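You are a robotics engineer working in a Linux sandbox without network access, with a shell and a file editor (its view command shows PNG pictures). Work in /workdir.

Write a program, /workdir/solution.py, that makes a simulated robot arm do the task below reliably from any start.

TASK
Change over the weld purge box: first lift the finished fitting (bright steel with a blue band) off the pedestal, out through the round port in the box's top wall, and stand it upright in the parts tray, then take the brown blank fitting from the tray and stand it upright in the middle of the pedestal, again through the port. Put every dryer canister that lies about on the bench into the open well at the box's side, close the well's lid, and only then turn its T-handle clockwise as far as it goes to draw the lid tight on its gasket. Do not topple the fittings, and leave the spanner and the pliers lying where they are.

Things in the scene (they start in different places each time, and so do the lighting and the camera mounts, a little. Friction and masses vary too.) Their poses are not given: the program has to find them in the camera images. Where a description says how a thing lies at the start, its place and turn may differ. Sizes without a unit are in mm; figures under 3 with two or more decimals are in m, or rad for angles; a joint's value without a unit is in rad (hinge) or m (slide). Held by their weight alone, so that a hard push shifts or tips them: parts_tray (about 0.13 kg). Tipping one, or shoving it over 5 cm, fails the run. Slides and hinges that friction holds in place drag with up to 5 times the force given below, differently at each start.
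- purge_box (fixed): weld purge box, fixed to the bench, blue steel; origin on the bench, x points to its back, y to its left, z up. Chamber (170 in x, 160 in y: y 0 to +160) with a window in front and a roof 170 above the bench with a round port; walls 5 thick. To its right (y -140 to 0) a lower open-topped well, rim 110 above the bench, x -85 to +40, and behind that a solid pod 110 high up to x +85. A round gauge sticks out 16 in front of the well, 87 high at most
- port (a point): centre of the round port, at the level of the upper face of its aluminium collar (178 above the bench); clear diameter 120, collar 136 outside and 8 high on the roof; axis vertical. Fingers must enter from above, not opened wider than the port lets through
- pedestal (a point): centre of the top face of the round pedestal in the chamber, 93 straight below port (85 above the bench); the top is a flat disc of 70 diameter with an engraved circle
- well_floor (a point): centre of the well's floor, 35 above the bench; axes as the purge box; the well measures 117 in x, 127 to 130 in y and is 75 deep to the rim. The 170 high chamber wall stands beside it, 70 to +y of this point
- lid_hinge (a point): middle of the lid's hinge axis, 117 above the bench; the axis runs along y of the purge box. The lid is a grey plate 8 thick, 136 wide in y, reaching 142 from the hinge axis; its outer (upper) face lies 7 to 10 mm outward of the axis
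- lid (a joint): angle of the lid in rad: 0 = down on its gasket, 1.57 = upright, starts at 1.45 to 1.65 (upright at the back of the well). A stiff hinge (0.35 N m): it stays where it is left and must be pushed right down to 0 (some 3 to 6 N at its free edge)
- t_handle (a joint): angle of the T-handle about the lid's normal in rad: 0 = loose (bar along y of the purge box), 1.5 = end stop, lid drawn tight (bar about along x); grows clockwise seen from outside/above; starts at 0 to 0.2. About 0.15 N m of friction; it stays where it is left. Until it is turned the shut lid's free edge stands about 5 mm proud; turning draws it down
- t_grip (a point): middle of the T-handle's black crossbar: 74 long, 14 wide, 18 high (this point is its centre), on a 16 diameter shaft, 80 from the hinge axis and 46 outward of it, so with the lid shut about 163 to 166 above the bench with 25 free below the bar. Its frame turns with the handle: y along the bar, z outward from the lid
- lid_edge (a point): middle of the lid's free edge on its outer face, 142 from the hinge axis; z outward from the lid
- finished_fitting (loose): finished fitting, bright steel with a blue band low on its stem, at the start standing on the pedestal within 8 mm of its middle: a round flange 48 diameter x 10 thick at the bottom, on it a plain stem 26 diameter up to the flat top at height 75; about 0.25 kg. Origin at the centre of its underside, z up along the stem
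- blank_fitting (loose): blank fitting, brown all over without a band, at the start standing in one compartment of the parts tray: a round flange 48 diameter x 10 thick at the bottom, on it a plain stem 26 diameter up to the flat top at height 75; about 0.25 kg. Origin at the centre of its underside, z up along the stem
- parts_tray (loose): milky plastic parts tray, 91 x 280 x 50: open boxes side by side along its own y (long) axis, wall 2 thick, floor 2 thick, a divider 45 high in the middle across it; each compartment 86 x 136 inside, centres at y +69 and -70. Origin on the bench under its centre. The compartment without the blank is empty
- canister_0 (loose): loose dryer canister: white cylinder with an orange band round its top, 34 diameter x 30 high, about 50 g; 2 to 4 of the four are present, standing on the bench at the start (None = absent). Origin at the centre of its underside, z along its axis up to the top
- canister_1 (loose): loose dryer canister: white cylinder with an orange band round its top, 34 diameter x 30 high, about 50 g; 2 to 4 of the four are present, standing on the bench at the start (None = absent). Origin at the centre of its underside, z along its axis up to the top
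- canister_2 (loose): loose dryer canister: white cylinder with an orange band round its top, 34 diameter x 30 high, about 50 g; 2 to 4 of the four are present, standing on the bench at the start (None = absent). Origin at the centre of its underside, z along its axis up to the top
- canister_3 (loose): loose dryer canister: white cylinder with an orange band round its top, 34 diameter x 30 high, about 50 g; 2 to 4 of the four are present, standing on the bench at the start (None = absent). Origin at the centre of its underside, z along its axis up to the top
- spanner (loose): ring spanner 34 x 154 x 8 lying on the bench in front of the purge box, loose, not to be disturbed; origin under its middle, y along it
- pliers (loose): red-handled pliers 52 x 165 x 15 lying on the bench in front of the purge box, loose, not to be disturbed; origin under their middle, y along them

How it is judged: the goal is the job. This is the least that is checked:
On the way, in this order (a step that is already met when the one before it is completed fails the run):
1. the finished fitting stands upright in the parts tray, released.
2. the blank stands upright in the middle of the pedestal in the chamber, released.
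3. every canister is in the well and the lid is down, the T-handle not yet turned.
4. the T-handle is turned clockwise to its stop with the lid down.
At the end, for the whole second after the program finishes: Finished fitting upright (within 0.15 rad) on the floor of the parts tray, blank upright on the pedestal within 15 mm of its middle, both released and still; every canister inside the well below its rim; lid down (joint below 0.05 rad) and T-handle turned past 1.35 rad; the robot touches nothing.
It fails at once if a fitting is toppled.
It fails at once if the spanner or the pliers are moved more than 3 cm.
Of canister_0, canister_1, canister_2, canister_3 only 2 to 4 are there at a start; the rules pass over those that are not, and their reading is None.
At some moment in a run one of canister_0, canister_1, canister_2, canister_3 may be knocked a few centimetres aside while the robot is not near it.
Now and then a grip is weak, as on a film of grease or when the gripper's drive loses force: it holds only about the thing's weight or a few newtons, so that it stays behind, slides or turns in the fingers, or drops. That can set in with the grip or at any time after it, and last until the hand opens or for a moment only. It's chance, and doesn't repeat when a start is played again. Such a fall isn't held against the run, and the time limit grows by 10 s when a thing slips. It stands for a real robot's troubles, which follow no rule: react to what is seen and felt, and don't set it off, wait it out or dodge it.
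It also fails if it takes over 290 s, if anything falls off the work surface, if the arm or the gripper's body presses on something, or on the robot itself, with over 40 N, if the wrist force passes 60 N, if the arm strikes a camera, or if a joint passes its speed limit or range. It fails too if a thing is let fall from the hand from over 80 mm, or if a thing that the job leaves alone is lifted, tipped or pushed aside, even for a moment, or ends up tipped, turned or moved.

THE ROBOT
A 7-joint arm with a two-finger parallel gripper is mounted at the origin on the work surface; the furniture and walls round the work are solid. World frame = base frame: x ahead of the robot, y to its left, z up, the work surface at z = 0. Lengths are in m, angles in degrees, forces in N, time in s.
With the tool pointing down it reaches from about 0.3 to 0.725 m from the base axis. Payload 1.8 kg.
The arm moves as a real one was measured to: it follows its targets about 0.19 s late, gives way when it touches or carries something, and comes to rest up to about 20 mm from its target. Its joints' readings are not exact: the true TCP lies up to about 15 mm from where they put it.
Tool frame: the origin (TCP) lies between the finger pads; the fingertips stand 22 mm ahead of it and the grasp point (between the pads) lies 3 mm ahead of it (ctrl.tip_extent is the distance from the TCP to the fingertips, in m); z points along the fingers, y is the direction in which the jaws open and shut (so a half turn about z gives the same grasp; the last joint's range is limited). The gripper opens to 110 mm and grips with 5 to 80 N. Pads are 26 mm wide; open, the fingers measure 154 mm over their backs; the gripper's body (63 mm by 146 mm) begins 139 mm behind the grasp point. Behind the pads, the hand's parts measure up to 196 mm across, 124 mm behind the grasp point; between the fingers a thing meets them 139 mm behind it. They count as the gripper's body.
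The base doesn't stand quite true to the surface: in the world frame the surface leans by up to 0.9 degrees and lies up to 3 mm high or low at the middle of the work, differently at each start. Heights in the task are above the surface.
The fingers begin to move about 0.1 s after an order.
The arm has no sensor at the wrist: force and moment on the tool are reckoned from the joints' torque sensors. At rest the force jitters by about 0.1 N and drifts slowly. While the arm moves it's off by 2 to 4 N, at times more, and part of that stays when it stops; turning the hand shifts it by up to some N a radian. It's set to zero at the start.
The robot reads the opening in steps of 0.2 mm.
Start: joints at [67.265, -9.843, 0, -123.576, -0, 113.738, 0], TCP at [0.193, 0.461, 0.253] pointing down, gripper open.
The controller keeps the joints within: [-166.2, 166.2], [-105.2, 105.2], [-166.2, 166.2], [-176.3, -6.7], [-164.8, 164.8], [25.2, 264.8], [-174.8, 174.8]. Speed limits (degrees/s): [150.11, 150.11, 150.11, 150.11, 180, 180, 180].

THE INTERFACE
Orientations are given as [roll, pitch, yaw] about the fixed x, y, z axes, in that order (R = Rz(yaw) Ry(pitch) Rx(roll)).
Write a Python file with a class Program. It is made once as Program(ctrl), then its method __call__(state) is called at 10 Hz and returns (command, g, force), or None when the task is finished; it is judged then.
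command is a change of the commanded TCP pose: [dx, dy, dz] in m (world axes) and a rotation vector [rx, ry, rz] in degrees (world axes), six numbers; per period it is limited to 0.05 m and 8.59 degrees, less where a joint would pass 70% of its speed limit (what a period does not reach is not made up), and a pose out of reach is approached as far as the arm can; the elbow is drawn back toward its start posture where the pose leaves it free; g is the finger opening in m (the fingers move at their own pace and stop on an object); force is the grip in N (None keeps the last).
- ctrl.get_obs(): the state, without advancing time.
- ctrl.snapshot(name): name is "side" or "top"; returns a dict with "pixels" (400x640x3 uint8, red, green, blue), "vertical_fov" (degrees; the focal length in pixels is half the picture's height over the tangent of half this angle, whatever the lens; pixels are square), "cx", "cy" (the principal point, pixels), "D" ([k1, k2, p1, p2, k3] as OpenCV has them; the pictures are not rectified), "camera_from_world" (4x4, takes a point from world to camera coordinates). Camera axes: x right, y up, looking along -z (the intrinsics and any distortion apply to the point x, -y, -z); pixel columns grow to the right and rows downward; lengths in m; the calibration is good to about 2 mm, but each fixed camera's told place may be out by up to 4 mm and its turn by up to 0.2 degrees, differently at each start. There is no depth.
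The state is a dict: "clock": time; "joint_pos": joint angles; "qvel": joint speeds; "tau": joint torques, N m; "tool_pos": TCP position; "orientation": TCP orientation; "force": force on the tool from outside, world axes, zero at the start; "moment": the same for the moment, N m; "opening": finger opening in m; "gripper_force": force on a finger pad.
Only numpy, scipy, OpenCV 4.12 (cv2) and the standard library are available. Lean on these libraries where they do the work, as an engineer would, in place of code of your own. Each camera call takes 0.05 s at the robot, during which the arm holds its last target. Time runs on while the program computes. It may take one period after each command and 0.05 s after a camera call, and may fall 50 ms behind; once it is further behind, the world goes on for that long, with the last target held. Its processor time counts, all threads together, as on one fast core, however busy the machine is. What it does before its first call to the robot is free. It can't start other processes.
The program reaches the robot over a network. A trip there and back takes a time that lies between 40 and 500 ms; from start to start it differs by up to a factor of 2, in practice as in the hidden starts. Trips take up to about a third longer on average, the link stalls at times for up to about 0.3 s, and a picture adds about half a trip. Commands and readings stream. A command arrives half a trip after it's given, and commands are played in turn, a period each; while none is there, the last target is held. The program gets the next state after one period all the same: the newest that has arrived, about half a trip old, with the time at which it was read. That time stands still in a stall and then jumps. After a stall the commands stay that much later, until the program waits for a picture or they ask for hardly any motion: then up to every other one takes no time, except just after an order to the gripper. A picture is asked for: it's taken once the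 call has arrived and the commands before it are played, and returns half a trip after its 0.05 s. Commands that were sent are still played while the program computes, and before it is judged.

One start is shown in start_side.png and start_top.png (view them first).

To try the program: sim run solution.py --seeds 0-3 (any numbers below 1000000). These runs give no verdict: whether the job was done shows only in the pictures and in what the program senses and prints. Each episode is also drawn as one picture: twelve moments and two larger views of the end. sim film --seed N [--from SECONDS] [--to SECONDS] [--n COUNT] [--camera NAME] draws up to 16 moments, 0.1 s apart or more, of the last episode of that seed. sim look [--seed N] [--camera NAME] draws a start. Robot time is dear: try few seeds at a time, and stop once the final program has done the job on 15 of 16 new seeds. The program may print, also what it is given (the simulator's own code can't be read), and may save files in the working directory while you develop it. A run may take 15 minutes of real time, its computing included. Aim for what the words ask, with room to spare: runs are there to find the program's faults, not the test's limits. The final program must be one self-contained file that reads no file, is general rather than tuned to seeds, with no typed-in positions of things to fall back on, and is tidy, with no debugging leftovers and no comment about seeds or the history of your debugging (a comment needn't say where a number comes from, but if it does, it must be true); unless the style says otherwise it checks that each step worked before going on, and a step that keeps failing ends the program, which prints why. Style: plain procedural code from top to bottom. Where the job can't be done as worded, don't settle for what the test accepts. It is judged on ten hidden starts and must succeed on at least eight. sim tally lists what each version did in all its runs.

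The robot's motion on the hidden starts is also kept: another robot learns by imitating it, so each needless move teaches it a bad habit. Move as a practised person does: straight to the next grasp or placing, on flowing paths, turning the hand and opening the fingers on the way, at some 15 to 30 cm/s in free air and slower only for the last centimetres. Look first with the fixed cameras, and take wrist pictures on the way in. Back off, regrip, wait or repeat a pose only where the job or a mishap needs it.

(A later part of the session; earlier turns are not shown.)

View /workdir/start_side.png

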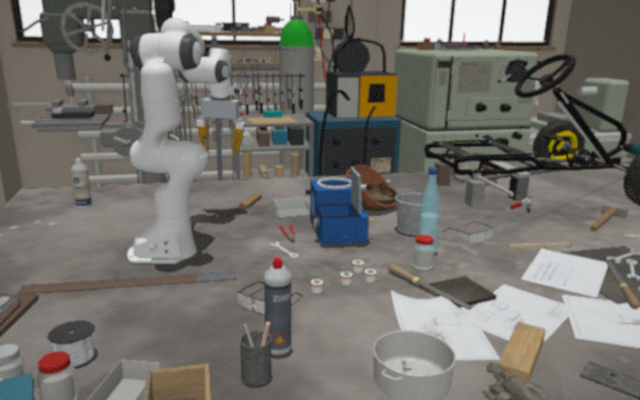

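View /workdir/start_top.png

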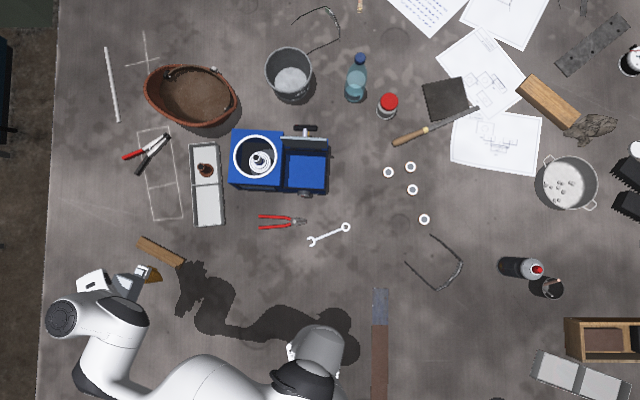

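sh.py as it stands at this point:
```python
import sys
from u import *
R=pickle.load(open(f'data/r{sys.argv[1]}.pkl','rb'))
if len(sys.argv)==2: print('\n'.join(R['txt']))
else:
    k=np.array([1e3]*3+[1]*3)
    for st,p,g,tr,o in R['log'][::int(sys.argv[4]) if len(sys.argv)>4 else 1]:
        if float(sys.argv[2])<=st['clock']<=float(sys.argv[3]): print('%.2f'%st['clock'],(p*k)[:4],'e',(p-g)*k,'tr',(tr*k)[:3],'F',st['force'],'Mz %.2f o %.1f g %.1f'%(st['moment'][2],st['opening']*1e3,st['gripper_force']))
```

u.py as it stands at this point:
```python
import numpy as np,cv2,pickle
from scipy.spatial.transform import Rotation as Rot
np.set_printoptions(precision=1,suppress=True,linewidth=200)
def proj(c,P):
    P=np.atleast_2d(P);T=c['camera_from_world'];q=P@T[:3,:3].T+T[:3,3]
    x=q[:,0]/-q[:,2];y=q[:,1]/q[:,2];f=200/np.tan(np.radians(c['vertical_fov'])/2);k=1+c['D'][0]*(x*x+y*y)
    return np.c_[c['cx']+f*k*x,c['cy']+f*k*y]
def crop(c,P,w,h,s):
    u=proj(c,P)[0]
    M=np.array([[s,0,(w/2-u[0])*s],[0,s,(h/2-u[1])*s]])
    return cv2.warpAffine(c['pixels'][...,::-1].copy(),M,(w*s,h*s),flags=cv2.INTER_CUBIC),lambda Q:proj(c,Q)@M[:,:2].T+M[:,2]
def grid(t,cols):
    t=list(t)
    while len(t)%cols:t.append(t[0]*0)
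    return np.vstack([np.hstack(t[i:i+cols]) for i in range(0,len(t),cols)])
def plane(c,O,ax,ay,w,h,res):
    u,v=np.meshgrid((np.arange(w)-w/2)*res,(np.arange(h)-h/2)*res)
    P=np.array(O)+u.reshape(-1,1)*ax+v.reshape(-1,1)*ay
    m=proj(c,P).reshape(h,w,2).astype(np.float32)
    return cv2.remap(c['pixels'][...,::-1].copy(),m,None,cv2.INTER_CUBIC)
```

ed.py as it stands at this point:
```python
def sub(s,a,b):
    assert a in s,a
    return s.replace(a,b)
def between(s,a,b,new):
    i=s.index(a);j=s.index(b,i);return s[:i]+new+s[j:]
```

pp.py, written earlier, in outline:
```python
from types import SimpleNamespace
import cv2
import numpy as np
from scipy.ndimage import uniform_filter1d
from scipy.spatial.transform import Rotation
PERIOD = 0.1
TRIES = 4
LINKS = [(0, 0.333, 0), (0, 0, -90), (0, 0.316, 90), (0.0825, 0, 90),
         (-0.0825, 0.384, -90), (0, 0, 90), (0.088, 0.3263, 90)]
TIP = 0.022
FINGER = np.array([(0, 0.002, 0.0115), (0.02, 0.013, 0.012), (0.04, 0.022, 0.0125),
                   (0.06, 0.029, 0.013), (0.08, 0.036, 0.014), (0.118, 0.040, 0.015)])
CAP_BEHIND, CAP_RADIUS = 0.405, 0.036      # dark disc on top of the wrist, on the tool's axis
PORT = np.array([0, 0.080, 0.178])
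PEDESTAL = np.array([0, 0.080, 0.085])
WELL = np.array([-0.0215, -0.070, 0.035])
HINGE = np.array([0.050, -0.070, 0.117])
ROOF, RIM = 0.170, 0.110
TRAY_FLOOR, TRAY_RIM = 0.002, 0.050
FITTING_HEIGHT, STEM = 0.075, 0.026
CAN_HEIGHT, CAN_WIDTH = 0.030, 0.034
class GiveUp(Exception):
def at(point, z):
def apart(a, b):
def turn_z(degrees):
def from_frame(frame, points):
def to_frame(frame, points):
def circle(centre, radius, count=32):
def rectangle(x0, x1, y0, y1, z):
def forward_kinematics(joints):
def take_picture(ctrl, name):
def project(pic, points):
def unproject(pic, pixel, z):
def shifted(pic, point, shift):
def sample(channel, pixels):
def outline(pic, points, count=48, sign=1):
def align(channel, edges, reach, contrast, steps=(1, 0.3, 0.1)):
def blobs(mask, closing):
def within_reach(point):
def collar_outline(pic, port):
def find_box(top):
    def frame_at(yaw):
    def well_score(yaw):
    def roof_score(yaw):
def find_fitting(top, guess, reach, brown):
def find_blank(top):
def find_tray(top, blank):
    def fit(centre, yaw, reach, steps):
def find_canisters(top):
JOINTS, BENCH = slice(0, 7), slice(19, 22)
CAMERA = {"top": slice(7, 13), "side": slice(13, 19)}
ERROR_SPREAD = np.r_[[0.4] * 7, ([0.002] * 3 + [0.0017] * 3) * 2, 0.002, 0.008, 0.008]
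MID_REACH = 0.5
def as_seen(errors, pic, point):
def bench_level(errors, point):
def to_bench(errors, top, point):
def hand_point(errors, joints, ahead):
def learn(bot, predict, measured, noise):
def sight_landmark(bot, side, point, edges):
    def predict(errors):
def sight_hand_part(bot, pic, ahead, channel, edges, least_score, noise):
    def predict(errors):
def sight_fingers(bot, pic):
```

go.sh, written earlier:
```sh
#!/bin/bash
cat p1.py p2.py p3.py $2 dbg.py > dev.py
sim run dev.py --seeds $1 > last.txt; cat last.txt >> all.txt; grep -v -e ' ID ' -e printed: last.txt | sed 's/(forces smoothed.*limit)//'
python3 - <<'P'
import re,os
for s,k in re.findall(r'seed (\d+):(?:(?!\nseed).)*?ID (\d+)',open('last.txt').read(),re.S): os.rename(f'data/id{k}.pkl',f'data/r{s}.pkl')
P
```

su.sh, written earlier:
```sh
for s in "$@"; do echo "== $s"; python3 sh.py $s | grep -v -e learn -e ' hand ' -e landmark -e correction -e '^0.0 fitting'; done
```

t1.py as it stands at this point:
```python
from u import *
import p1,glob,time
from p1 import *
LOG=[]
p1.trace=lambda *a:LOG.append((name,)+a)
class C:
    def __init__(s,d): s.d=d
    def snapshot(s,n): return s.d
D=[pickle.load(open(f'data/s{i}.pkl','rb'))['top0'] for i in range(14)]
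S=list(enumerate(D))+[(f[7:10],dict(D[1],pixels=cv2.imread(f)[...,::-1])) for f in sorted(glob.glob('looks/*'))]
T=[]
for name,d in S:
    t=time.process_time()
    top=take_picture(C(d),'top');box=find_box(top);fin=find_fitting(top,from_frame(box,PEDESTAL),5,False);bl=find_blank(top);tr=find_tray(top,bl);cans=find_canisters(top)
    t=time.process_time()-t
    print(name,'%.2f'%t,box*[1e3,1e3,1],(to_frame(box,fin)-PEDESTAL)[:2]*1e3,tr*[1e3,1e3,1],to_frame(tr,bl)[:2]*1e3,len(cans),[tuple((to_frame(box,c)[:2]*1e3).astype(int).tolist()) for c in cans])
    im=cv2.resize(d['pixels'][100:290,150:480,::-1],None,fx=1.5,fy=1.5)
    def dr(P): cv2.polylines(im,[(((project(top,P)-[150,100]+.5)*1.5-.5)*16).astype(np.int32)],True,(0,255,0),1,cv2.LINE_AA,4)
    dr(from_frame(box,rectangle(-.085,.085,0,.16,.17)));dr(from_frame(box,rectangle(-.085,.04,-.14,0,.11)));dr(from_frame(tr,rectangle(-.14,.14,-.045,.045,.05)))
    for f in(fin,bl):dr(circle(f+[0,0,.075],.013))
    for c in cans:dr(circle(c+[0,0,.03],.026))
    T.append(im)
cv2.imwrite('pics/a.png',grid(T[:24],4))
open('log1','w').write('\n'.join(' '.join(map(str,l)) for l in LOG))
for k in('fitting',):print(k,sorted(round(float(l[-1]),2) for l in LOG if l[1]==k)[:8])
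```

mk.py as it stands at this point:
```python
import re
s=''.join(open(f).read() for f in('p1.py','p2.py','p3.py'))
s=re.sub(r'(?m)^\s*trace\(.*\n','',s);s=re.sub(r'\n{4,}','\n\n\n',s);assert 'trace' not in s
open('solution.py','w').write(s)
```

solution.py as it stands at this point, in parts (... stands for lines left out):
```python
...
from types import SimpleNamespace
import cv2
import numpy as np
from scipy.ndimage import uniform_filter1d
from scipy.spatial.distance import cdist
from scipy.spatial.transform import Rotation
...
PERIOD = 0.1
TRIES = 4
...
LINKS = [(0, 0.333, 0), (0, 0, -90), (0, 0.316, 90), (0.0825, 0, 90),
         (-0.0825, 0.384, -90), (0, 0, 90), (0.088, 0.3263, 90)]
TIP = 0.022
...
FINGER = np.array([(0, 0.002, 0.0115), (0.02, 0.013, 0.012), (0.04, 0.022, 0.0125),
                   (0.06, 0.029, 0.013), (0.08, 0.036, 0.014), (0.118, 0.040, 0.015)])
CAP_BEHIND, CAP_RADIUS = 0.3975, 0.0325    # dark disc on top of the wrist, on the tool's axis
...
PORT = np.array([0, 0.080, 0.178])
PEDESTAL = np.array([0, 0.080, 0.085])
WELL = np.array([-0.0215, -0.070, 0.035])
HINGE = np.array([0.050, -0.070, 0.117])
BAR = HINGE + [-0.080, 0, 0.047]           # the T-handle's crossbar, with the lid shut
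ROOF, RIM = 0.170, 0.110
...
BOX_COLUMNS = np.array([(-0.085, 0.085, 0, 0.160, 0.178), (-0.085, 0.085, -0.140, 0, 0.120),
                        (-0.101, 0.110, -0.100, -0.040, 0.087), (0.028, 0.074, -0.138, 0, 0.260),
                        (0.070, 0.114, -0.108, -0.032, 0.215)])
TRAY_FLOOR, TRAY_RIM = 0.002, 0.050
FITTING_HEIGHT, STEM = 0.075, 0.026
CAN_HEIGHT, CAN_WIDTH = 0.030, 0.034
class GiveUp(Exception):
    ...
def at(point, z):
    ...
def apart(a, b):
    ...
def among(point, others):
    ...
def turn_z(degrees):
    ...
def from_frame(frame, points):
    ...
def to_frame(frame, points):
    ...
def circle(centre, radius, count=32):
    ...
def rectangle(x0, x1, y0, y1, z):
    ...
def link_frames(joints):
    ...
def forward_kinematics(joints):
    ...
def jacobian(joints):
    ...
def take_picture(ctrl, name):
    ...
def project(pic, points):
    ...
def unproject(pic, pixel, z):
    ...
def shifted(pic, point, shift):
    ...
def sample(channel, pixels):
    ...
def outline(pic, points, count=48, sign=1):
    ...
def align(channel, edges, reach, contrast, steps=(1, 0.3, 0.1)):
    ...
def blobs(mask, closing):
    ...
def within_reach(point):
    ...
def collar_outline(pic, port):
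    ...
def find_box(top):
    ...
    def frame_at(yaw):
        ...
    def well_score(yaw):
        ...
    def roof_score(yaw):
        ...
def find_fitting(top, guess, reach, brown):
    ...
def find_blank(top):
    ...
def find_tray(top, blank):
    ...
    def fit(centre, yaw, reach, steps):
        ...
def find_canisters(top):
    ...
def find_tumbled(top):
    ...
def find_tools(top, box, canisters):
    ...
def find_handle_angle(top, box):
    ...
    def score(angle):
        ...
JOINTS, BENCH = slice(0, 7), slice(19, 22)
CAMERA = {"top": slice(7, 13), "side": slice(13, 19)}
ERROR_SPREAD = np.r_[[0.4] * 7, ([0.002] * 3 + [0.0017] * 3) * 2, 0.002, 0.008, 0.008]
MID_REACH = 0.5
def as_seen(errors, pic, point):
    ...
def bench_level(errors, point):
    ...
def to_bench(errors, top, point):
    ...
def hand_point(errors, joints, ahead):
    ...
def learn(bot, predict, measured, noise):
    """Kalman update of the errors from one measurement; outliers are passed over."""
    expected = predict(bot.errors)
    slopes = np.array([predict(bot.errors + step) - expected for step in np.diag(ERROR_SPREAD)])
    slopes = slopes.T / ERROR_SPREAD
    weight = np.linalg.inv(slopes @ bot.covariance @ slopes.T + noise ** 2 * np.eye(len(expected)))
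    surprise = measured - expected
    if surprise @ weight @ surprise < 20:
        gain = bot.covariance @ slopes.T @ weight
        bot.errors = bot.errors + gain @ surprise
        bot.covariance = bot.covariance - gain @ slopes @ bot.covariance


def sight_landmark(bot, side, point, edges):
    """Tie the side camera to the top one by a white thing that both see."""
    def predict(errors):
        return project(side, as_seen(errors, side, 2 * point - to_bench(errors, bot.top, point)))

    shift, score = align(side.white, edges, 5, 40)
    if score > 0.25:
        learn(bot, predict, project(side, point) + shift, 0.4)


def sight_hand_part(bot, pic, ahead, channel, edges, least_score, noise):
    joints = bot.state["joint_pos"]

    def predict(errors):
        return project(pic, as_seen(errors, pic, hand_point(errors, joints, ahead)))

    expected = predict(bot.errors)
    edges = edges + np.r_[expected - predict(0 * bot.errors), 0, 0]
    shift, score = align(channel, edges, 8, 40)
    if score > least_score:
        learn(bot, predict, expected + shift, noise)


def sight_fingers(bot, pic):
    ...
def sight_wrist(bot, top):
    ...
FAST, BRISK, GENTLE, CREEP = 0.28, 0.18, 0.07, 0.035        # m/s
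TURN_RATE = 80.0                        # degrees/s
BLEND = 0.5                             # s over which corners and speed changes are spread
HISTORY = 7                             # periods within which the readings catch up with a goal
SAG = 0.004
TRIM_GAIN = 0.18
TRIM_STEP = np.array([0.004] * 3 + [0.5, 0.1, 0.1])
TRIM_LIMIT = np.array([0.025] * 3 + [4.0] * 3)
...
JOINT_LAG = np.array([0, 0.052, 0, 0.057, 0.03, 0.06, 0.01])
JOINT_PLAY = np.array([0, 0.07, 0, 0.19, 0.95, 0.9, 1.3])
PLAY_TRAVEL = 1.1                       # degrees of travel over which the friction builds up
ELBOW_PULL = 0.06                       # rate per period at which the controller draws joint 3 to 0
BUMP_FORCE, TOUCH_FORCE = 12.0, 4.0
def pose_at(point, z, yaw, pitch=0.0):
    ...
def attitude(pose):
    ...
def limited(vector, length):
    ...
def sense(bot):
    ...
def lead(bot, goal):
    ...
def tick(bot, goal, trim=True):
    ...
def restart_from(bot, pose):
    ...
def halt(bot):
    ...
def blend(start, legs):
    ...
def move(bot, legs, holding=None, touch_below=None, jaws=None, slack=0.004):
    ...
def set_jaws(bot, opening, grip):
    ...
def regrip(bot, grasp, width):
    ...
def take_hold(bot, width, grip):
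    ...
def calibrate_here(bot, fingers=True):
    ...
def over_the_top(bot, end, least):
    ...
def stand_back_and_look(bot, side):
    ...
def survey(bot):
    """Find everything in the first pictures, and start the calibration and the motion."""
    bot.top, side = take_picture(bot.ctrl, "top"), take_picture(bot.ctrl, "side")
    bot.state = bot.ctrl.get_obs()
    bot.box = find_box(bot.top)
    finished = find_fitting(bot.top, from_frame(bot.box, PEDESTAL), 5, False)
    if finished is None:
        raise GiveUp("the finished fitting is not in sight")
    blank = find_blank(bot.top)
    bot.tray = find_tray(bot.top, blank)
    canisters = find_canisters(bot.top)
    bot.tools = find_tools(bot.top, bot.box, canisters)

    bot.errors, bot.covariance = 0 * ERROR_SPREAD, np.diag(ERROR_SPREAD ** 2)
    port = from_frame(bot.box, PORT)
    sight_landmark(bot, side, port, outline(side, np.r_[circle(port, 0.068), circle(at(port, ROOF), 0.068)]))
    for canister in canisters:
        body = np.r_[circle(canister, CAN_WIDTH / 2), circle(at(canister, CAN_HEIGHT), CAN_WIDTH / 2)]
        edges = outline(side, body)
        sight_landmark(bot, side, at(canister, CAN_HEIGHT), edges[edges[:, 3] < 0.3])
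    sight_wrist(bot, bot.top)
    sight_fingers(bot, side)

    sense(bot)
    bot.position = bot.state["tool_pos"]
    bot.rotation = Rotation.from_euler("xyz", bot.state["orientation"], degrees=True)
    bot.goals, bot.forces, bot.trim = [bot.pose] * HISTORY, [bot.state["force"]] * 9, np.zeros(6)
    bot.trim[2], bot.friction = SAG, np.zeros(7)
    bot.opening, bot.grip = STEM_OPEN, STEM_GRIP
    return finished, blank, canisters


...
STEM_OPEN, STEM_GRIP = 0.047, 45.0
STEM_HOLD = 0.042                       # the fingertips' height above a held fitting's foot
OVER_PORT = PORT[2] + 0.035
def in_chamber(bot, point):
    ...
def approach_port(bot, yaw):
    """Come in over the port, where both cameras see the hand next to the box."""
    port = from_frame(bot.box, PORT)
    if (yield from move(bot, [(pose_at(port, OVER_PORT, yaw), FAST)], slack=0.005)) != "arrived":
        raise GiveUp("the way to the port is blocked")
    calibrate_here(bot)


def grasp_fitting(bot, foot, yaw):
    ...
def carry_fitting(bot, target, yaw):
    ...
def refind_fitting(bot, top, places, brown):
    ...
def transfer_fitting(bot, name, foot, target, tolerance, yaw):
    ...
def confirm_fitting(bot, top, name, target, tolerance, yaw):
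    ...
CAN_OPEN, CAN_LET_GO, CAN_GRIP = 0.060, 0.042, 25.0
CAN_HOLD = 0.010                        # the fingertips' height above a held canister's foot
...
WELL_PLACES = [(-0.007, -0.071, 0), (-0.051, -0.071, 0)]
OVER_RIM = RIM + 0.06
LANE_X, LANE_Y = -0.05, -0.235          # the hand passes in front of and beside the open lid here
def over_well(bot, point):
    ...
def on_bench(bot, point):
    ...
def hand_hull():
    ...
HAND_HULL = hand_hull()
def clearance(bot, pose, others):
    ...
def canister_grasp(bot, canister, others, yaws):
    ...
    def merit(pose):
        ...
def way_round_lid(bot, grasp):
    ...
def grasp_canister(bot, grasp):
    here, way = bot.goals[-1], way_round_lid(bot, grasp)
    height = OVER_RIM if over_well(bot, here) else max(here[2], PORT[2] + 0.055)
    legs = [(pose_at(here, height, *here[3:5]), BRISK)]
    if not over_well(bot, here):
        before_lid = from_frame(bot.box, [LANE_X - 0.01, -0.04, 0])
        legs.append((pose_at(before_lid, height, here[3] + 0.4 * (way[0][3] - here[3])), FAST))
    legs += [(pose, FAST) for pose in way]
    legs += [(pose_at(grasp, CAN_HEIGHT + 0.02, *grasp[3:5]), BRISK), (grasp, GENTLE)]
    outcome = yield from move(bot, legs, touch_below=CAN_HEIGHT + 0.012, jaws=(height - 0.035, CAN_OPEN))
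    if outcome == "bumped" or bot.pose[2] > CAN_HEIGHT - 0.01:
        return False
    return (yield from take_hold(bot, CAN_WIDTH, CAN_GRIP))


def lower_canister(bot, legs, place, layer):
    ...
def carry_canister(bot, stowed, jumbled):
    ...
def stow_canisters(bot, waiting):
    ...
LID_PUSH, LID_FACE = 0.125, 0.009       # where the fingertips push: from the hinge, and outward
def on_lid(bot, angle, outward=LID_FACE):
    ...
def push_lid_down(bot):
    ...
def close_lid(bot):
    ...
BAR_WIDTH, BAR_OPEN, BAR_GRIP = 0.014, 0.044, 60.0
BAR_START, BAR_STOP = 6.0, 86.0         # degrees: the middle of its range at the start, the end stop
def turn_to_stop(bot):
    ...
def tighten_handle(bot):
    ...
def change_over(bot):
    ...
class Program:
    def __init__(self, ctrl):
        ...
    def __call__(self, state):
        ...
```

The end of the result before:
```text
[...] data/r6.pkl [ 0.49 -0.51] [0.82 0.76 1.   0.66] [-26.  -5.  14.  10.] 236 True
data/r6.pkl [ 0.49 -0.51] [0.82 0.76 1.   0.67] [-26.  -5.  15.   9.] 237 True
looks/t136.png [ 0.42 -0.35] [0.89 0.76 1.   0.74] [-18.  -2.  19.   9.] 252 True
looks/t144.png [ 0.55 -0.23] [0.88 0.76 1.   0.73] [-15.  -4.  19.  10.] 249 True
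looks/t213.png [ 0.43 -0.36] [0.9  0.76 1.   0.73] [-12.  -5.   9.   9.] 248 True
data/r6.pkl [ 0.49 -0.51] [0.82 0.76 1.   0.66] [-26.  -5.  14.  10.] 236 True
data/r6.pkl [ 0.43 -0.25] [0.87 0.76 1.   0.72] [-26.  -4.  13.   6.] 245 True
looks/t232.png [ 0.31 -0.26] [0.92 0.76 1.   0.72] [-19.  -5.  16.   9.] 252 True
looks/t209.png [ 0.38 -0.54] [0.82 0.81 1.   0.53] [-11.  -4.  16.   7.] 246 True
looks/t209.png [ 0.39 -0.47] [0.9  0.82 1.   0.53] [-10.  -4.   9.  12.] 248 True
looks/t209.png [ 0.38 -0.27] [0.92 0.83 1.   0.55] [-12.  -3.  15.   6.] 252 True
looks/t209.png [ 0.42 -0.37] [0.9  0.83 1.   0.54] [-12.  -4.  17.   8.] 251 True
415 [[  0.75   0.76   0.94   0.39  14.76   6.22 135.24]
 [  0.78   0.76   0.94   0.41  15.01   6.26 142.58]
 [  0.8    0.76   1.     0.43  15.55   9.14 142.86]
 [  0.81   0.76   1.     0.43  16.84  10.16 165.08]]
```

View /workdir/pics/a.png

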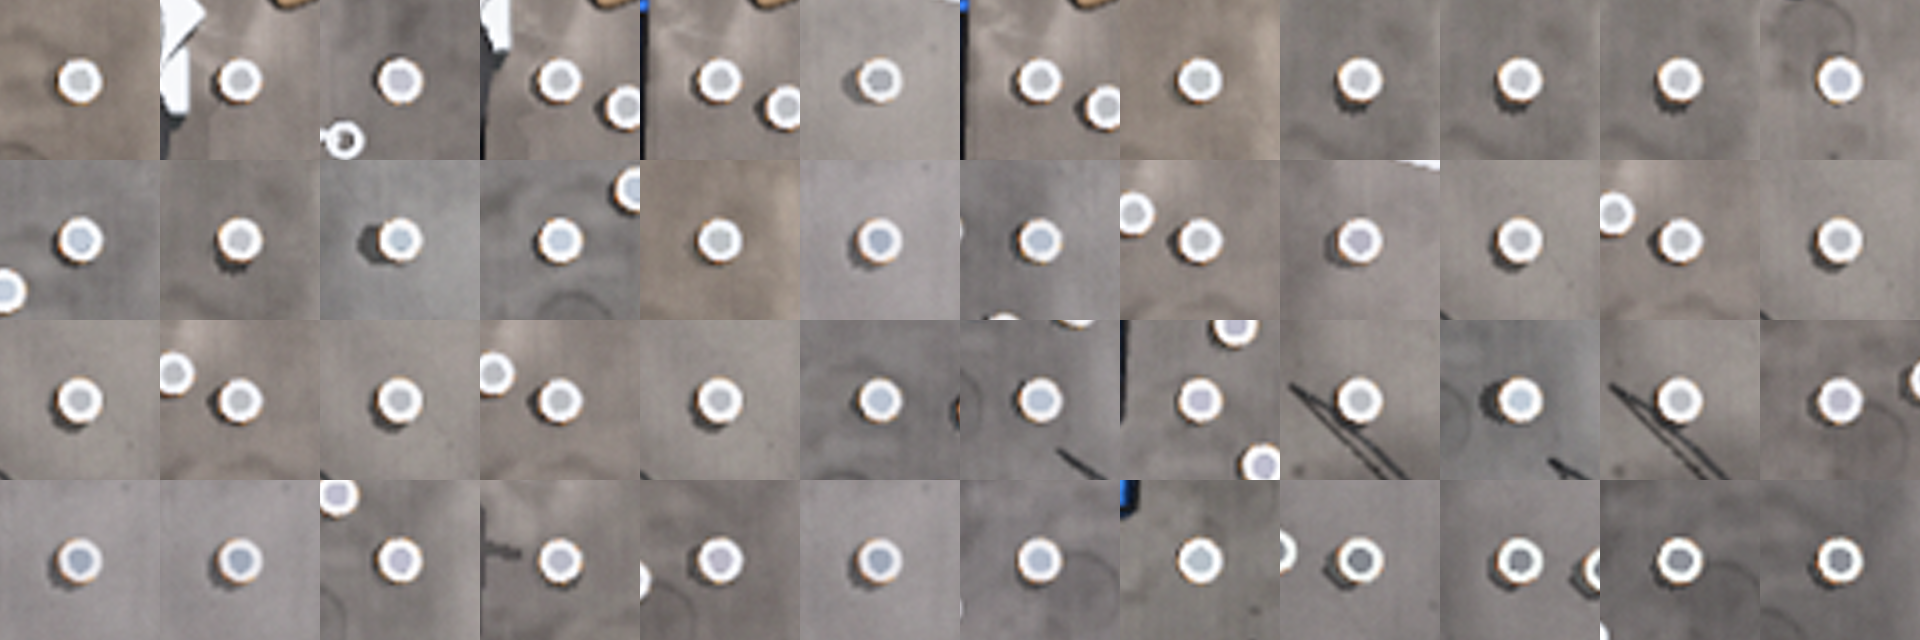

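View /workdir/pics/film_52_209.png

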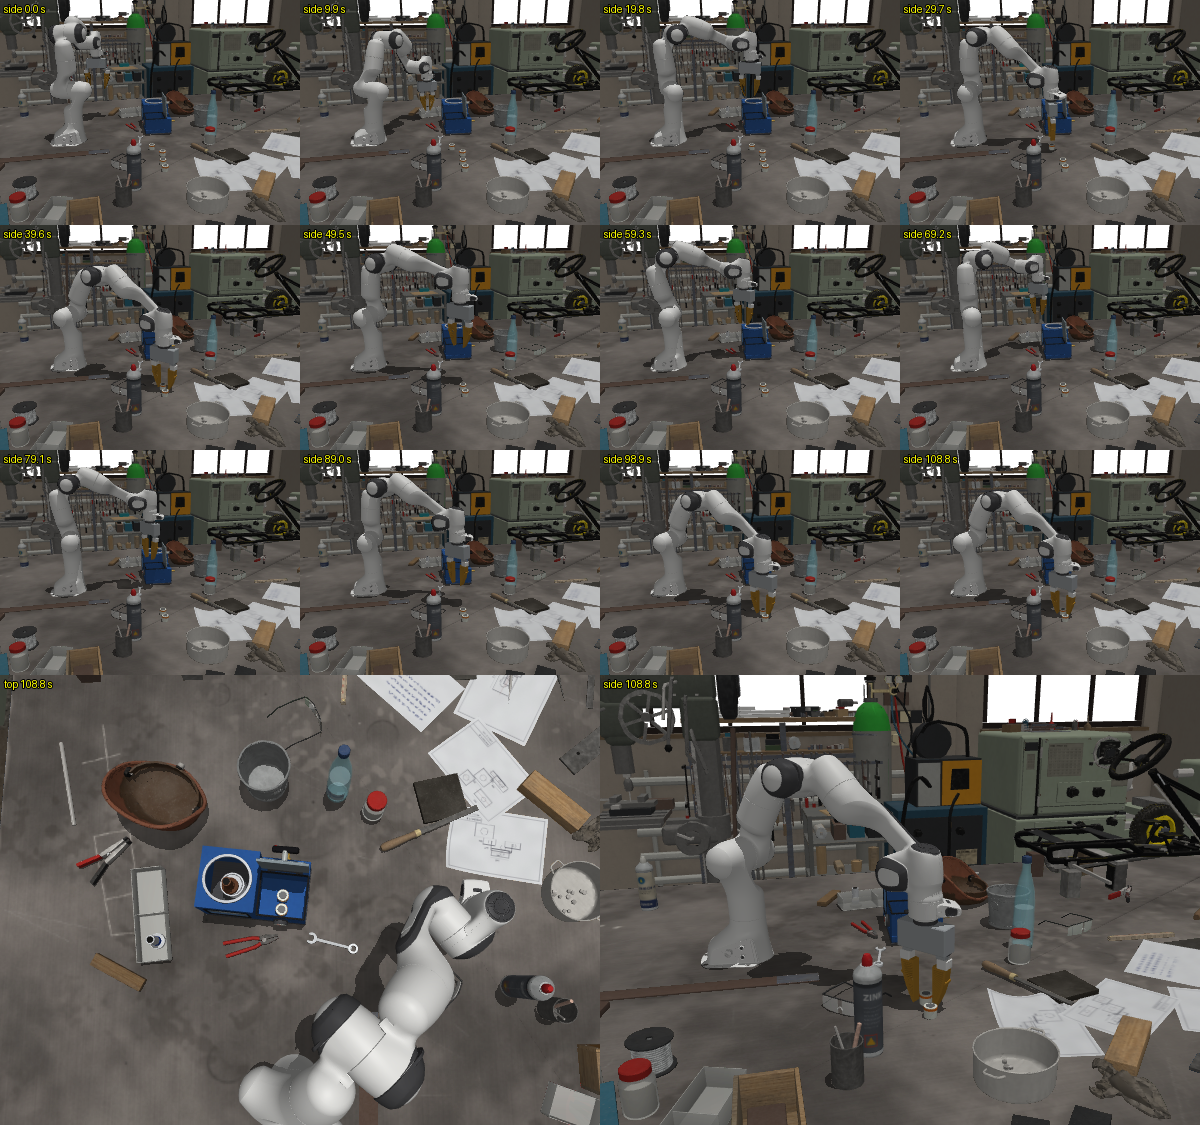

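```bash
cd /workdir; printf 'TRIES=1\n' > one.py; ./go.sh 209 one.py; bash su.sh 209 | tail -22; t=$(python3 sh.py 209 | grep 'approach [tb]' | head -1 | cut -d' ' -f1); python3 sh.py 209 $(python3 -c "print($t-1.5,$t+.7)")
```

```text
seed 209: ran (42.28 s, 0.33 s of it while the program computed)
  peaks : {'wrist_N': 9.09, 'joint_speed': 0.32}
    13.6 The grip has faded; taking a fresh hold.
    24.6 A canister is not in the fingers; looking for it.
    32.8 A canister is not in the fingers; looking for it.
    40.7 Stopped: the canisters keep getting away.
seed 209 drawn, picture: /workdir/pics/film_53_209.png
1 run
13.4 hold 0.0226 45 [ 2.9  1.8  0.6 -0.1  0.4 -0.6]
13.6 carry weak [  1.7 251.7 -82.4] [95.9  0.4 -0.6]
13.6 PRINT The grip has faded; taking a fresh hold.
15.5 hold 0.0211 45 [ 0.7  0.2 -3.3 -0.1  0.5 -0.4]
19.7 carry touched [-2.9  0.6  4.3] [96.5 -0.   0.2]
20.3 seen 4 of 4 moved or hidden 0
24.6 can approach touched [ -23.2 -450.2   10. ] [-6.8  0. ]
24.6 PRINT A canister is not in the fingers; looking for it.
28.7 standing [[ 470.2 -354.5    0. ]
 [ 444.1 -455.2    0. ]
 [ 435.5 -525.5    0. ]
 [ 432.7 -255.7    0. ]] lying []
28.7 seen 4 of 4 moved or hidden 0
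32.8 can approach touched [ -23.2 -450.2   10. ] [-6.8  0. ]
32.8 PRINT A canister is not in the fingers; looking for it.
36.8 standing [[ 470.2 -354.5    0. ]
 [ 444.1 -455.2    0. ]
 [ 435.5 -525.2    0. ]
 [ 432.7 -255.7    0. ]] lying []
36.8 seen 4 of 4 moved or hidden 0
40.7 can approach touched [ -23.2 -450.2   10. ] [-6.8  0. ]
40.7 PRINT Stopped: the canisters keep getting away.
23.13 [ 468.4 -174.6  160.8   -5.8] e [-1.4 94.5 39.3  1.  -1.1 -0.3] tr [0.2 0.6 6.7] F [ 2.8 -1.5 -0.5] Mz -0.72 o 60.1 g 0.0
23.23 [ 466.9 -198.3  151.6   -6.5] e [-3.1 96.9 39.8  0.3 -1.  -0.7] tr [0.3 0.6 6.7] F [ 2.9 -1.  -0.8] Mz -0.67 o 60.1 g 0.0
23.33 [ 466.9 -225.9  142.3   -6.9] e [-3.2 91.5 41.4 -0.1 -1.  -0.9] tr [0.3 0.6 6.7] F [ 3.6 -0.9 -0.4] Mz -0.76 o 60.1 g 0.0
23.43 [ 468.5 -250.7  134.6   -7.3] e [-1.6 83.9 46.3 -0.5 -1.2 -0.7] tr [0.3 0.6 6.7] F [2.7 0.1 0.1] Mz -0.50 o 60.1 g 0.0
23.53 [ 470.4 -275.1  126.6   -7.7] e [ 0.2 71.3 51.4 -0.9 -1.4 -0.3] tr [0.3 0.6 6.7] F [ 3.8 -1.4  0.2] Mz -0.76 o 60.1 g 0.0
23.63 [ 471.5 -298.6  116.9   -8. ] e [ 1.2 54.4 54.3 -1.2 -1.5 -0.2] tr [0.3 0.6 6.7] F [ 4.5 -1.4 -0.2] Mz -0.82 o 60.1 g 0.0
23.73 [ 471.2 -318.   105.7   -8.2] e [ 1.  36.5 55.1 -1.4 -1.5 -0.2] tr [0.3 0.6 6.7] F [ 3.5 -1.1  1.1] Mz -0.56 o 60.1 g 0.0
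23.82 [ 469.8 -335.2   91.5   -8.3] e [-0.5 19.3 51.1 -1.5 -1.3 -0.4] tr [0.3 0.6 6.7] F [ 3.9 -2.4 -0.1] Mz -0.82 o 60.1 g 0.0
23.93 [ 467.7 -347.6   75.2   -8.4] e [-2.5  6.9 42.8 -1.6 -1.  -0.6] tr [0.4 0.6 6.7] F [ 4.  -2.4  0.5] Mz -0.84 o 60.1 g 0.0
24.03 [ 466.3 -352.7   60.6   -8.4] e [-4.   1.9 35.2 -1.6 -0.7 -0.7] tr [0.8 0.6 6.7] F [ 3.3 -2.5 -0.1] Mz -0.77 o 60.1 g 0.0
24.13 [ 465.8 -353.4   48.    -8.4] e [-4.4  1.1 28.4 -1.6 -0.5 -0.8] tr [1.3 0.6 6.7] F [ 3.1 -2.1 -0.7] Mz -0.77 o 60.1 g 0.0
24.23 [ 466.4 -352.6   38.3   -8.3] e [-3.8  1.9 23.2 -1.5 -0.3 -0.8] tr [2.  0.6 6.7] F [ 3.7 -2.6 -0.7] Mz -0.95 o 60.1 g 0.0
24.32 [ 467.2 -351.8   31.6   -8.1] e [-3.1  2.7 19.6 -1.3 -0.2 -0.8] tr [2.6 0.4 6.7] F [ 3.5 -2.2 -0.2] Mz -0.85 o 60.1 g 0.0
24.43 [ 467.8 -351.2   25.7   -8.1] e [-2.4  3.3 15.3 -1.3 -0.2 -0.7] tr [ 3.  -0.2  6.7] F [ 3.3 -2.   0.9] Mz -0.77 o 60.1 g 0.0
24.53 [ 468.1 -350.8   21.4   -8.1] e [-2.1  3.7 11.4 -1.3 -0.2 -0.6] tr [ 3.4 -0.9  6.7] F [ 3.  -2.2  0.5] Mz -0.78 o 60.1 g 0.1
24.63 [ 468.7 -351.1   20.2   -8.1] e [-1.6  3.4 -1.8 -1.3 -0.3 -0.6] tr [ 3.7 -1.5  6.7] F [ 0.5 -0.4  6.3] Mz -0.80 o 60.1 g 2.7
24.73 [ 468.8 -351.2   20.1   -8.2] e [-1.4  3.3 -7.2 -1.4 -0.4 -0.5] tr [ 3.9 -2.1  6.7] F [ 0.2 -0.3  6.3] Mz -0.79 o 60.1 g 3.1
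24.83 [ 469.2 -351.5   20.3   -8.2] e [ -1.1   3.  -16.1  -1.4  -0.5  -0.4] tr [ 4.1 -2.6  6.7] F [-0.6  0.4  5.7] Mz -0.78 o 60.1 g 2.7
24.93 [ 470.9 -352.5   21.7   -8.3] e [  0.6   2.  -27.2  -1.5  -0.7  -0.3] tr [ 4.  -3.   6.7] F [ 2.8 -2.1  0.4] Mz -0.84 o 60.1 g 0.1
25.03 [ 474.1 -354.2   25.1   -8.1] e [  3.8   0.3 -40.   -1.3  -0.9  -0.4] tr [ 3.3 -3.1  6.7] F [ 3.2 -2.  -0.1] Mz -0.72 o 60.1 g 0.0
25.13 [ 474.3 -354.3   30.7   -7.7] e [  4.1   0.2 -52.4  -0.9  -0.4  -0.3] tr [ 2.6 -3.1  6.7] F [ 3.1 -1.8 -0.6] Mz -0.73 o 60.1 g 0.0
25.23 [ 473.7 -354.3   40.7   -7.3] e [  3.5   0.2 -60.5  -0.5   0.   -0.1] tr [ 2.  -3.1  6.7] F [ 2.8 -2.1 -1.4] Mz -0.75 o 60.1 g 0.0
```

```bash
cd /workdir; python3 sh.py 209 | head -32; for s in 0 1 2 3 4 5 6 7 8 9 10 11; do python3 sh.py $s | grep -A1 landmark | tr -d '\n' | sed 's/0.0  *landmark/ |/g; s/0.0  *learn \[[^]]*\]/ chi/g'; echo; done;  python3 - <<'E'
from u import *
R=pickle.load(open('data/r209.pkl','rb'));d=R['pics'][1][2]
P=np.array([[.4702,-.3545,.03],[.4441,-.4552,.03],[.4355,-.5255,.03],[.4327,-.2557,.03]])
im,f=crop(d,P[0],80,80,8)
for p in f(P):cv2.circle(im,tuple(p.astype(int)),3,(0,255,0),-1)
cv2.imwrite('pics/a.png',im)
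E
```

View /workdir/pics/a.png

```text
0.0 fitting False 0.6713473
0.0 fitting True 0.5471713
0.0 box [546.6  89.7  -6.8] fin [-3.4 83.2 85. ] cans [array([ -23.2, -450.2]), array([ -37.3, -553.2]), array([ -37.5, -623.8]), array([ -72.2, -356.8])]
0.0  landmark [ 0.3 -2.4] 0.56
0.0    learn [ 0.3 -2.4] 3.5
0.0  landmark [2.  4.1] 0.4
0.0    learn [1.6 6. ] 19.7
0.0  landmark [ 1.7 -4.4] 0.34
0.0    learn [-0.4 -9.7] 228.0
0.0  landmark [ 1.9 -4.9] 0.31
0.0    learn [ -0.5 -11.5] 249.8
0.0  landmark [ 1.5 -3.9] 0.4
0.0    learn [ 0.1 -6.3] 145.1
0.0  hand top -0.3975 raw [2.1 0.5] 0.57
0.0    learn [3.1 0.1] 2.3
0.0  hand side -0.02 raw [-1.  -1.4] 0.44
0.0    learn [-1.2 -1.5] 4.0
2.8  hand top -0.3975 raw [2.  1.9] 0.64
2.8    learn [0.2 0.3] 0.1
2.8  hand side -0.02 raw [-0.7 -0.4] 0.56
2.8    learn [-0.2  0.8] 1.2
2.8  correction [-1.2 -0.9 -1.5] total [4.5 0.4 4.3]
5.1 hold 0.0229 45 [ 0.2  0.6  1.8 -0.  -0.4  0.2]
9.5 carry touched [-3.   1.  -4.6] [96.3 -0.   0.3]
13.4 hold 0.0226 45 [ 2.9  1.8  0.6 -0.1  0.4 -0.6]
13.6 carry weak [  1.7 251.7 -82.4] [95.9  0.4 -0.6]
13.6 PRINT The grip has faded; taking a fresh hold.
15.5 hold 0.0211 45 [ 0.7  0.2 -3.3 -0.1  0.5 -0.4]
19.7 carry touched [-2.9  0.6  4.3] [96.5 -0.   0.2]
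20.3  hand top -0.3975 raw [1.8 1.9] 0.64
20.3    learn [0.2 0.1] 0.1
20.3  correction [-0.1 -0.2 -0.1] total [4.6 1.  4.1]
 | [-1.8 -1.2] 0.57 chi 2.5 | [-1.5 -1.2] 0.31 chi 0.3 | [-1.3 -0.8] 0.4 chi 0.5
 | [2.  0.7] 0.57 chi 2.4 | [2.8 0.8] 0.39 chi 1.6 | [2.9 0.9] 0.39 chi 0.3 | [2.9 0.6] 0.42 chi 0.4 | [ 2.9 -3. ] 0.33 chi 32.2
 | [-1.5 -2.4] 0.56 chi 4.4 | [-1.2 -1.6] 0.41 chi 0.2 | [-1.1 -0.8] 0.37 chi 0.5 | [-1.6 -1.5] 0.44 chi 0.7
 | [1. 1.] 0.53 chi 1.1 | [0.3 0.7] 0.28 chi 1.1 | [0.7 1.1] 0.33 chi 0.6 | [0.9 1.2] 0.33 chi 0.6
 | [ 0.3 -0.9] 0.61 chi 0.5 | [ 1.4 -1.5] 0.34 chi 3.0 | [ 0.8 -1.8] 0.37 chi 1.2 | [ 1.2 -2.1] 0.38 chi 1.2 | [ 1.4 -2.1] 0.38 chi 0.3
 | [-0.5 -1.8] 0.61 chi 2.0 | [-1.  -1.3] 0.41 chi 0.9 | [-0.5 -1. ] 0.33 chi 0.7 | [-0.4 -1. ] 0.3 chi 0.3
 | [ 0.9 -1.6] 0.59 chi 2.0 | [ 0.4 -2.2] 0.39 chi 0.8 | [ 0.  -2.9] 0.29 chi 0.8 | [ 0.8 -2.8] 0.4 chi 2.1 | [-1.6 -5.4] 0.120.0  hand top -0.3975 raw [0.5 0.6] 0.59
 | [-1.6 -1.4] 0.56 chi 2.4 | [-1.8 -0.9] 0.3 chi 0.2 | [-2.2 -0.7] 0.29 chi 0.8 | [-2.2 -0.8] 0.32 chi 0.5 | [-1.6  0.4] 0.27 chi 2.8
 | [1.1 0.9] 0.64 chi 1.1 | [1.1 0.2] 0.32 chi 0.1 | [1.5 0.2] 0.33 chi 0.6 | [1.1 0.1] 0.25 chi 0.2
 | [-3.3 -0.5] 0.54 chi 5.7 | [-3.3 -1. ] 0.29 chi 0.3 | [-3.2 -1.1] 0.33 chi 0.4 | [-3.5 -2. ] 0.26 chi 0.9
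 | [-0.9 -1.7] 0.58 chi 2.0 | [-0.8 -1.7] 0.43 chi 0.1 | [-0.8 -2.1] 0.42 chi 0.2 | [-0.8 -1.9] 0.43 chi 0.0
 | [ 0.3 -0.5] 0.51 chi 0.2 | [ 1.7 -2.5] 0.34 chi 6.0 | [ 1.3 -1.9] 0.39 chi 0.1 | [ 1.3 -1.6] 0.38 chi 0.1 | [ 1.3 -1.5] 0.3 chi 0.0
```

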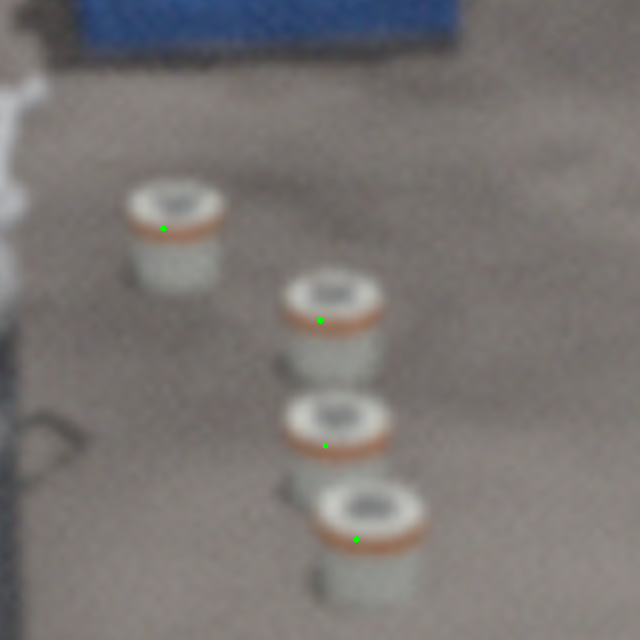

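```bash
cd /workdir; python3 - <<'E'
from ed import *
s=open('p2.py').read()
s=between(s,'def sight_landmark','def sight_hand_part','''def sight_landmark(bot, side, point, channel, edges, contrast):
    """Tie the side camera to the top one, and find the bench's level, by a thing that both see."""
    def predict(errors):
        return project(side, as_seen(errors, side, 2 * point - to_bench(errors, bot.top, point)))

    expected = predict(bot.errors)
    shift, score = align(channel, edges + np.r_[expected - project(side, point), 0, 0], 5, contrast)
    trace(' landmark', expected + shift - project(side, point), round(score, 2))
    if score > 0.25:
        learn(bot, predict, expected + shift, 0.5)


def sight_collar(bot, side):
    port = from_frame(bot.box, PORT)
    edges = outline(side, np.r_[circle(port, 0.068), circle(at(port, ROOF), 0.068)])
    sight_landmark(bot, side, port, side.white, edges, 40)


def sight_canister(bot, side, foot):
    """Sight the near half of a canister's orange band."""
    upper, lower = (outline(side, circle(at(foot, z), CAN_WIDTH / 2), 32, sign)
                    for z, sign in ((CAN_HEIGHT, -1), (CAN_HEIGHT - 0.008, 1)))
    edges = np.r_[upper[upper[:, 3] < -0.7], lower[lower[:, 3] > -0.3]]
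    sight_landmark(bot, side, at(foot, CAN_HEIGHT), side.red - side.green, edges, 15)


''')
s=sub(s,'@ surprise < 20','@ surprise < 14')
open('p2.py','w').write(s)
s=open('p3.py').read()
s=between(s,'''    port = from_frame(bot.box, PORT)
    sight_landmark''','    sight_wrist(bot, bot.top)','''    sight_collar(bot, side)
    for canister in canisters:
        sight_canister(bot, side, canister)
''')
s=sub(s,'bot.pose[2] > CAN_HEIGHT - 0.01:','bot.pose[2] > CAN_HEIGHT - 0.006:')
open('p3.py','w').write(s)
s=open('mk.py').read()
s=s.replace("open('solution.py'","s=re.sub(r'outcome = (yield from .*)\\n    return outcome\\n',r'return (\\1)\\n',s)\nopen('solution.py'")
open('mk.py','w').write(s)
E
cat p1.py p2.py p3.py > pp.py; python3 - <<'E'
from u import *
import pp,builtins
from pp import *
class C:
    def __init__(s,d): s.d=d
    def snapshot(s,n): return s.d[n+'0']
    def get_obs(s): return s.d['st']
D=[pickle.load(open(f'data/s{i}.pkl','rb')) for i in range(14)]
R=pickle.load(open('data/r209.pkl','rb'));D.append(dict(top0=R['pics'][0][2],side0=R['pics'][1][2],st=R['pics'][1][3]))
pp.trace=lambda *a:print(*( ('|',)+a[-2:] if 'land' in a[0] or 'hand' in a[0] else ('chi',a[-1]) if 'learn' in a[0] else ()),end=' ')
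for d in D:
    b=SimpleNamespace(ctrl=C(d));survey(b);print(b.errors[19:]*[1e3,57,57])
E
```

```text
   | [-1.8 -1.2] 0.57 chi 2.3 | [-1.4  0.4] 0.68 chi 2.5 | [-1.4  0.8] 0.69 chi 0.3 | [-0.5 -2.3] 0.54 chi 0.5 | [-1.9 -0.4] 0.48 chi 2.0 [ 0.  -0.1  0.6]
   | [2.  0.7] 0.57 chi 2.3 | [2.7 2. ] 0.69 chi 3.2 | [2.6 2.2] 0.69 chi 0.1 | [3. 2.] 0.71 chi 0.7 | [8.2 4.9] 0.07 | [-1.7  1.2] 0.57 chi 0.1 | [-0.5  0.4] 0.55 chi 4.0 [-1.8 -0.2  0.3]
   | [-1.5 -2.4] 0.56 chi 4.2 | [-1.3  0.2] 0.68 chi 2.7 | [-1.2  1. ] 0.7 chi 0.1 | [-1.4 -0. ] 0.69 chi 0.3 | [-0.9 -1.5] 0.55 chi 0.5 | [-2.6 -1.9] 0.5 chi 5.0 [-0.1  0.2  0.8]
   | [1. 1.] 0.53 chi 1.0 | [0.4 2.1] 0.69 chi 1.7 | [0.5 2.7] 0.66 chi 1.5 | [0.5 3. ] 0.67 chi 0.6 | [1.4 0.2] 0.6 chi 0.8 | [-0.8  1.9] 0.45 chi 1.6 [-1.3  0.2  0.4]
   | [ 0.3 -0.9] 0.61 chi 0.5 | [1.3 0.1] 0.63 chi 1.3 | [ 0.9 -0.2] 0.63 chi 0.0 | [ 1.1 -0.3] 0.61 chi 0.2 | [ 1.1 -0.5] 0.63 chi 0.6 | [0.2 0.5] 0.57 chi 0.1 | [-2.7 -0.7] 0.46 chi 9.5 [-0.7 -0.2  0.2]
   | [-0.5 -1.8] 0.61 chi 1.9 | [0.  0.6] 0.64 chi 5.2 | [0.1 1.1] 0.62 chi 1.3 | [-0.3  0.9] 0.61 chi 0.5 | [ 1.  -0.6] 0.59 chi 0.4 | [-2.7 -2.3] 0.46 chi 11.2 [-1.6  0.1  1. ]
   | [ 0.9 -1.6] 0.59 chi 1.9 | [ 0.3 -0.7] 0.69 chi 1.1 | [ 0.1 -1. ] 0.7 chi 0.6 | [ 0.6 -1.1] 0.69 chi 0.1 | [1.3 3.1] 0.1 | [0.6 0.7] 0.59 chi 0.1 | [-0.5 -1.3] 0.51 chi 1.2 [0.2 0.  0.1]
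   | [-1.6 -1.4] 0.56 chi 2.3 | [-2.1  1.2] 0.59 chi 5.4 | [-2.3  1.5] 0.6 chi 0.9 | [-2.1  1.2] 0.6 chi 0.5 | [-2.2  2.5] 0.63 chi 0.1 | [0.5 0.8] 0.6 chi 0.7 | [-2.9 -0.3] 0.38 chi 1.4 [-0.2  0.1  0.9]
   | [1.1 0.9] 0.64 chi 1.0 | [1.6 1.8] 0.65 chi 0.7 | [1.3 1.8] 0.67 chi 0.1 | [1.6 1.9] 0.67 chi 0.1 | [0.4 0.2] 0.58 chi 0.2 | [-0.9  1.1] 0.47 chi 3.0 [-1.4 -0.1  0.2]
   | [-3.3 -0.5] 0.54 chi 5.5 | [-3.   0.5] 0.64 chi 0.4 | [-3.6  0.3] 0.63 chi 1.0 | [-3.5 -0.3] 0.64 chi 1.5 | [-0.5 -3.3] 0.58 chi 0.9 | [-3.5 -1.3] 0.46 chi 6.8 [-0.7 -0.3  0.1]
   | [-0.9 -1.7] 0.58 chi 2.0 | [-0.9 -0.4] 0.67 chi 1.0 | [-0.6 -0.5] 0.67 chi 0.3 | [-0.9 -0.8] 0.64 chi 0.1 | [-0.1 -0.4] 0.58 chi 0.0 | [-2.4 -1.6] 0.45 chi 4.7 [-0.1 -0.1  0.3]
   | [ 0.3 -0.5] 0.51 chi 0.2 | [ 1.5 -0.9] 0.64 chi 2.1 | [ 0.8 -0.6] 0.64 chi 0.1 | [ 1.2 -0.5] 0.64 chi 0.2 | [ 1.9 -0.4] 0.61 chi 2.6 | [0.6 2.4] 0.49 chi 0.9 | [-3.  -0.6] 0.41 chi 8.4 [-0.7  0.2 -0. ]
   | [-1.8  0.2] 0.62 chi 1.7 | [-1.9 -0.4] 0.65 chi 0.1 | [-1.8  0.1] 0.66 chi 0.2 | [-1.5  0.5] 0.62 chi 1.0 | [-0.9 -0.2] 0.58 chi 0.2 | [-3.5 -0.2] 0.51 chi 5.5 [-0.6  0.2 -0.1]
   | [-1.2 -0.7] 0.56 chi 1.0 | [-0.9  1.2] 0.65 chi 1.6 | [-1.2  0.2] 0.65 chi 0.0 | [-0.4 -0.7] 0.45 chi 0.0 | [-1.9 -0.8] 0.5 chi 1.9 [-0.5  0.   0.5]
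   | [ 0.3 -2.4] 0.56 chi 3.3 | [ 1.5 -2.7] 0.64 chi 2.5 | [ 1.6 -3. ] 0.64 chi 0.7 | [ 1.9 -3.1] 0.65 chi 0.7 | [ 1.2 -2.5] 0.63 chi 0.1 | [2.  0.5] 0.57 chi 0.8 | [-1.1 -1.4] 0.44 chi 2.5 [ 0.8  0.  -0. ]
```

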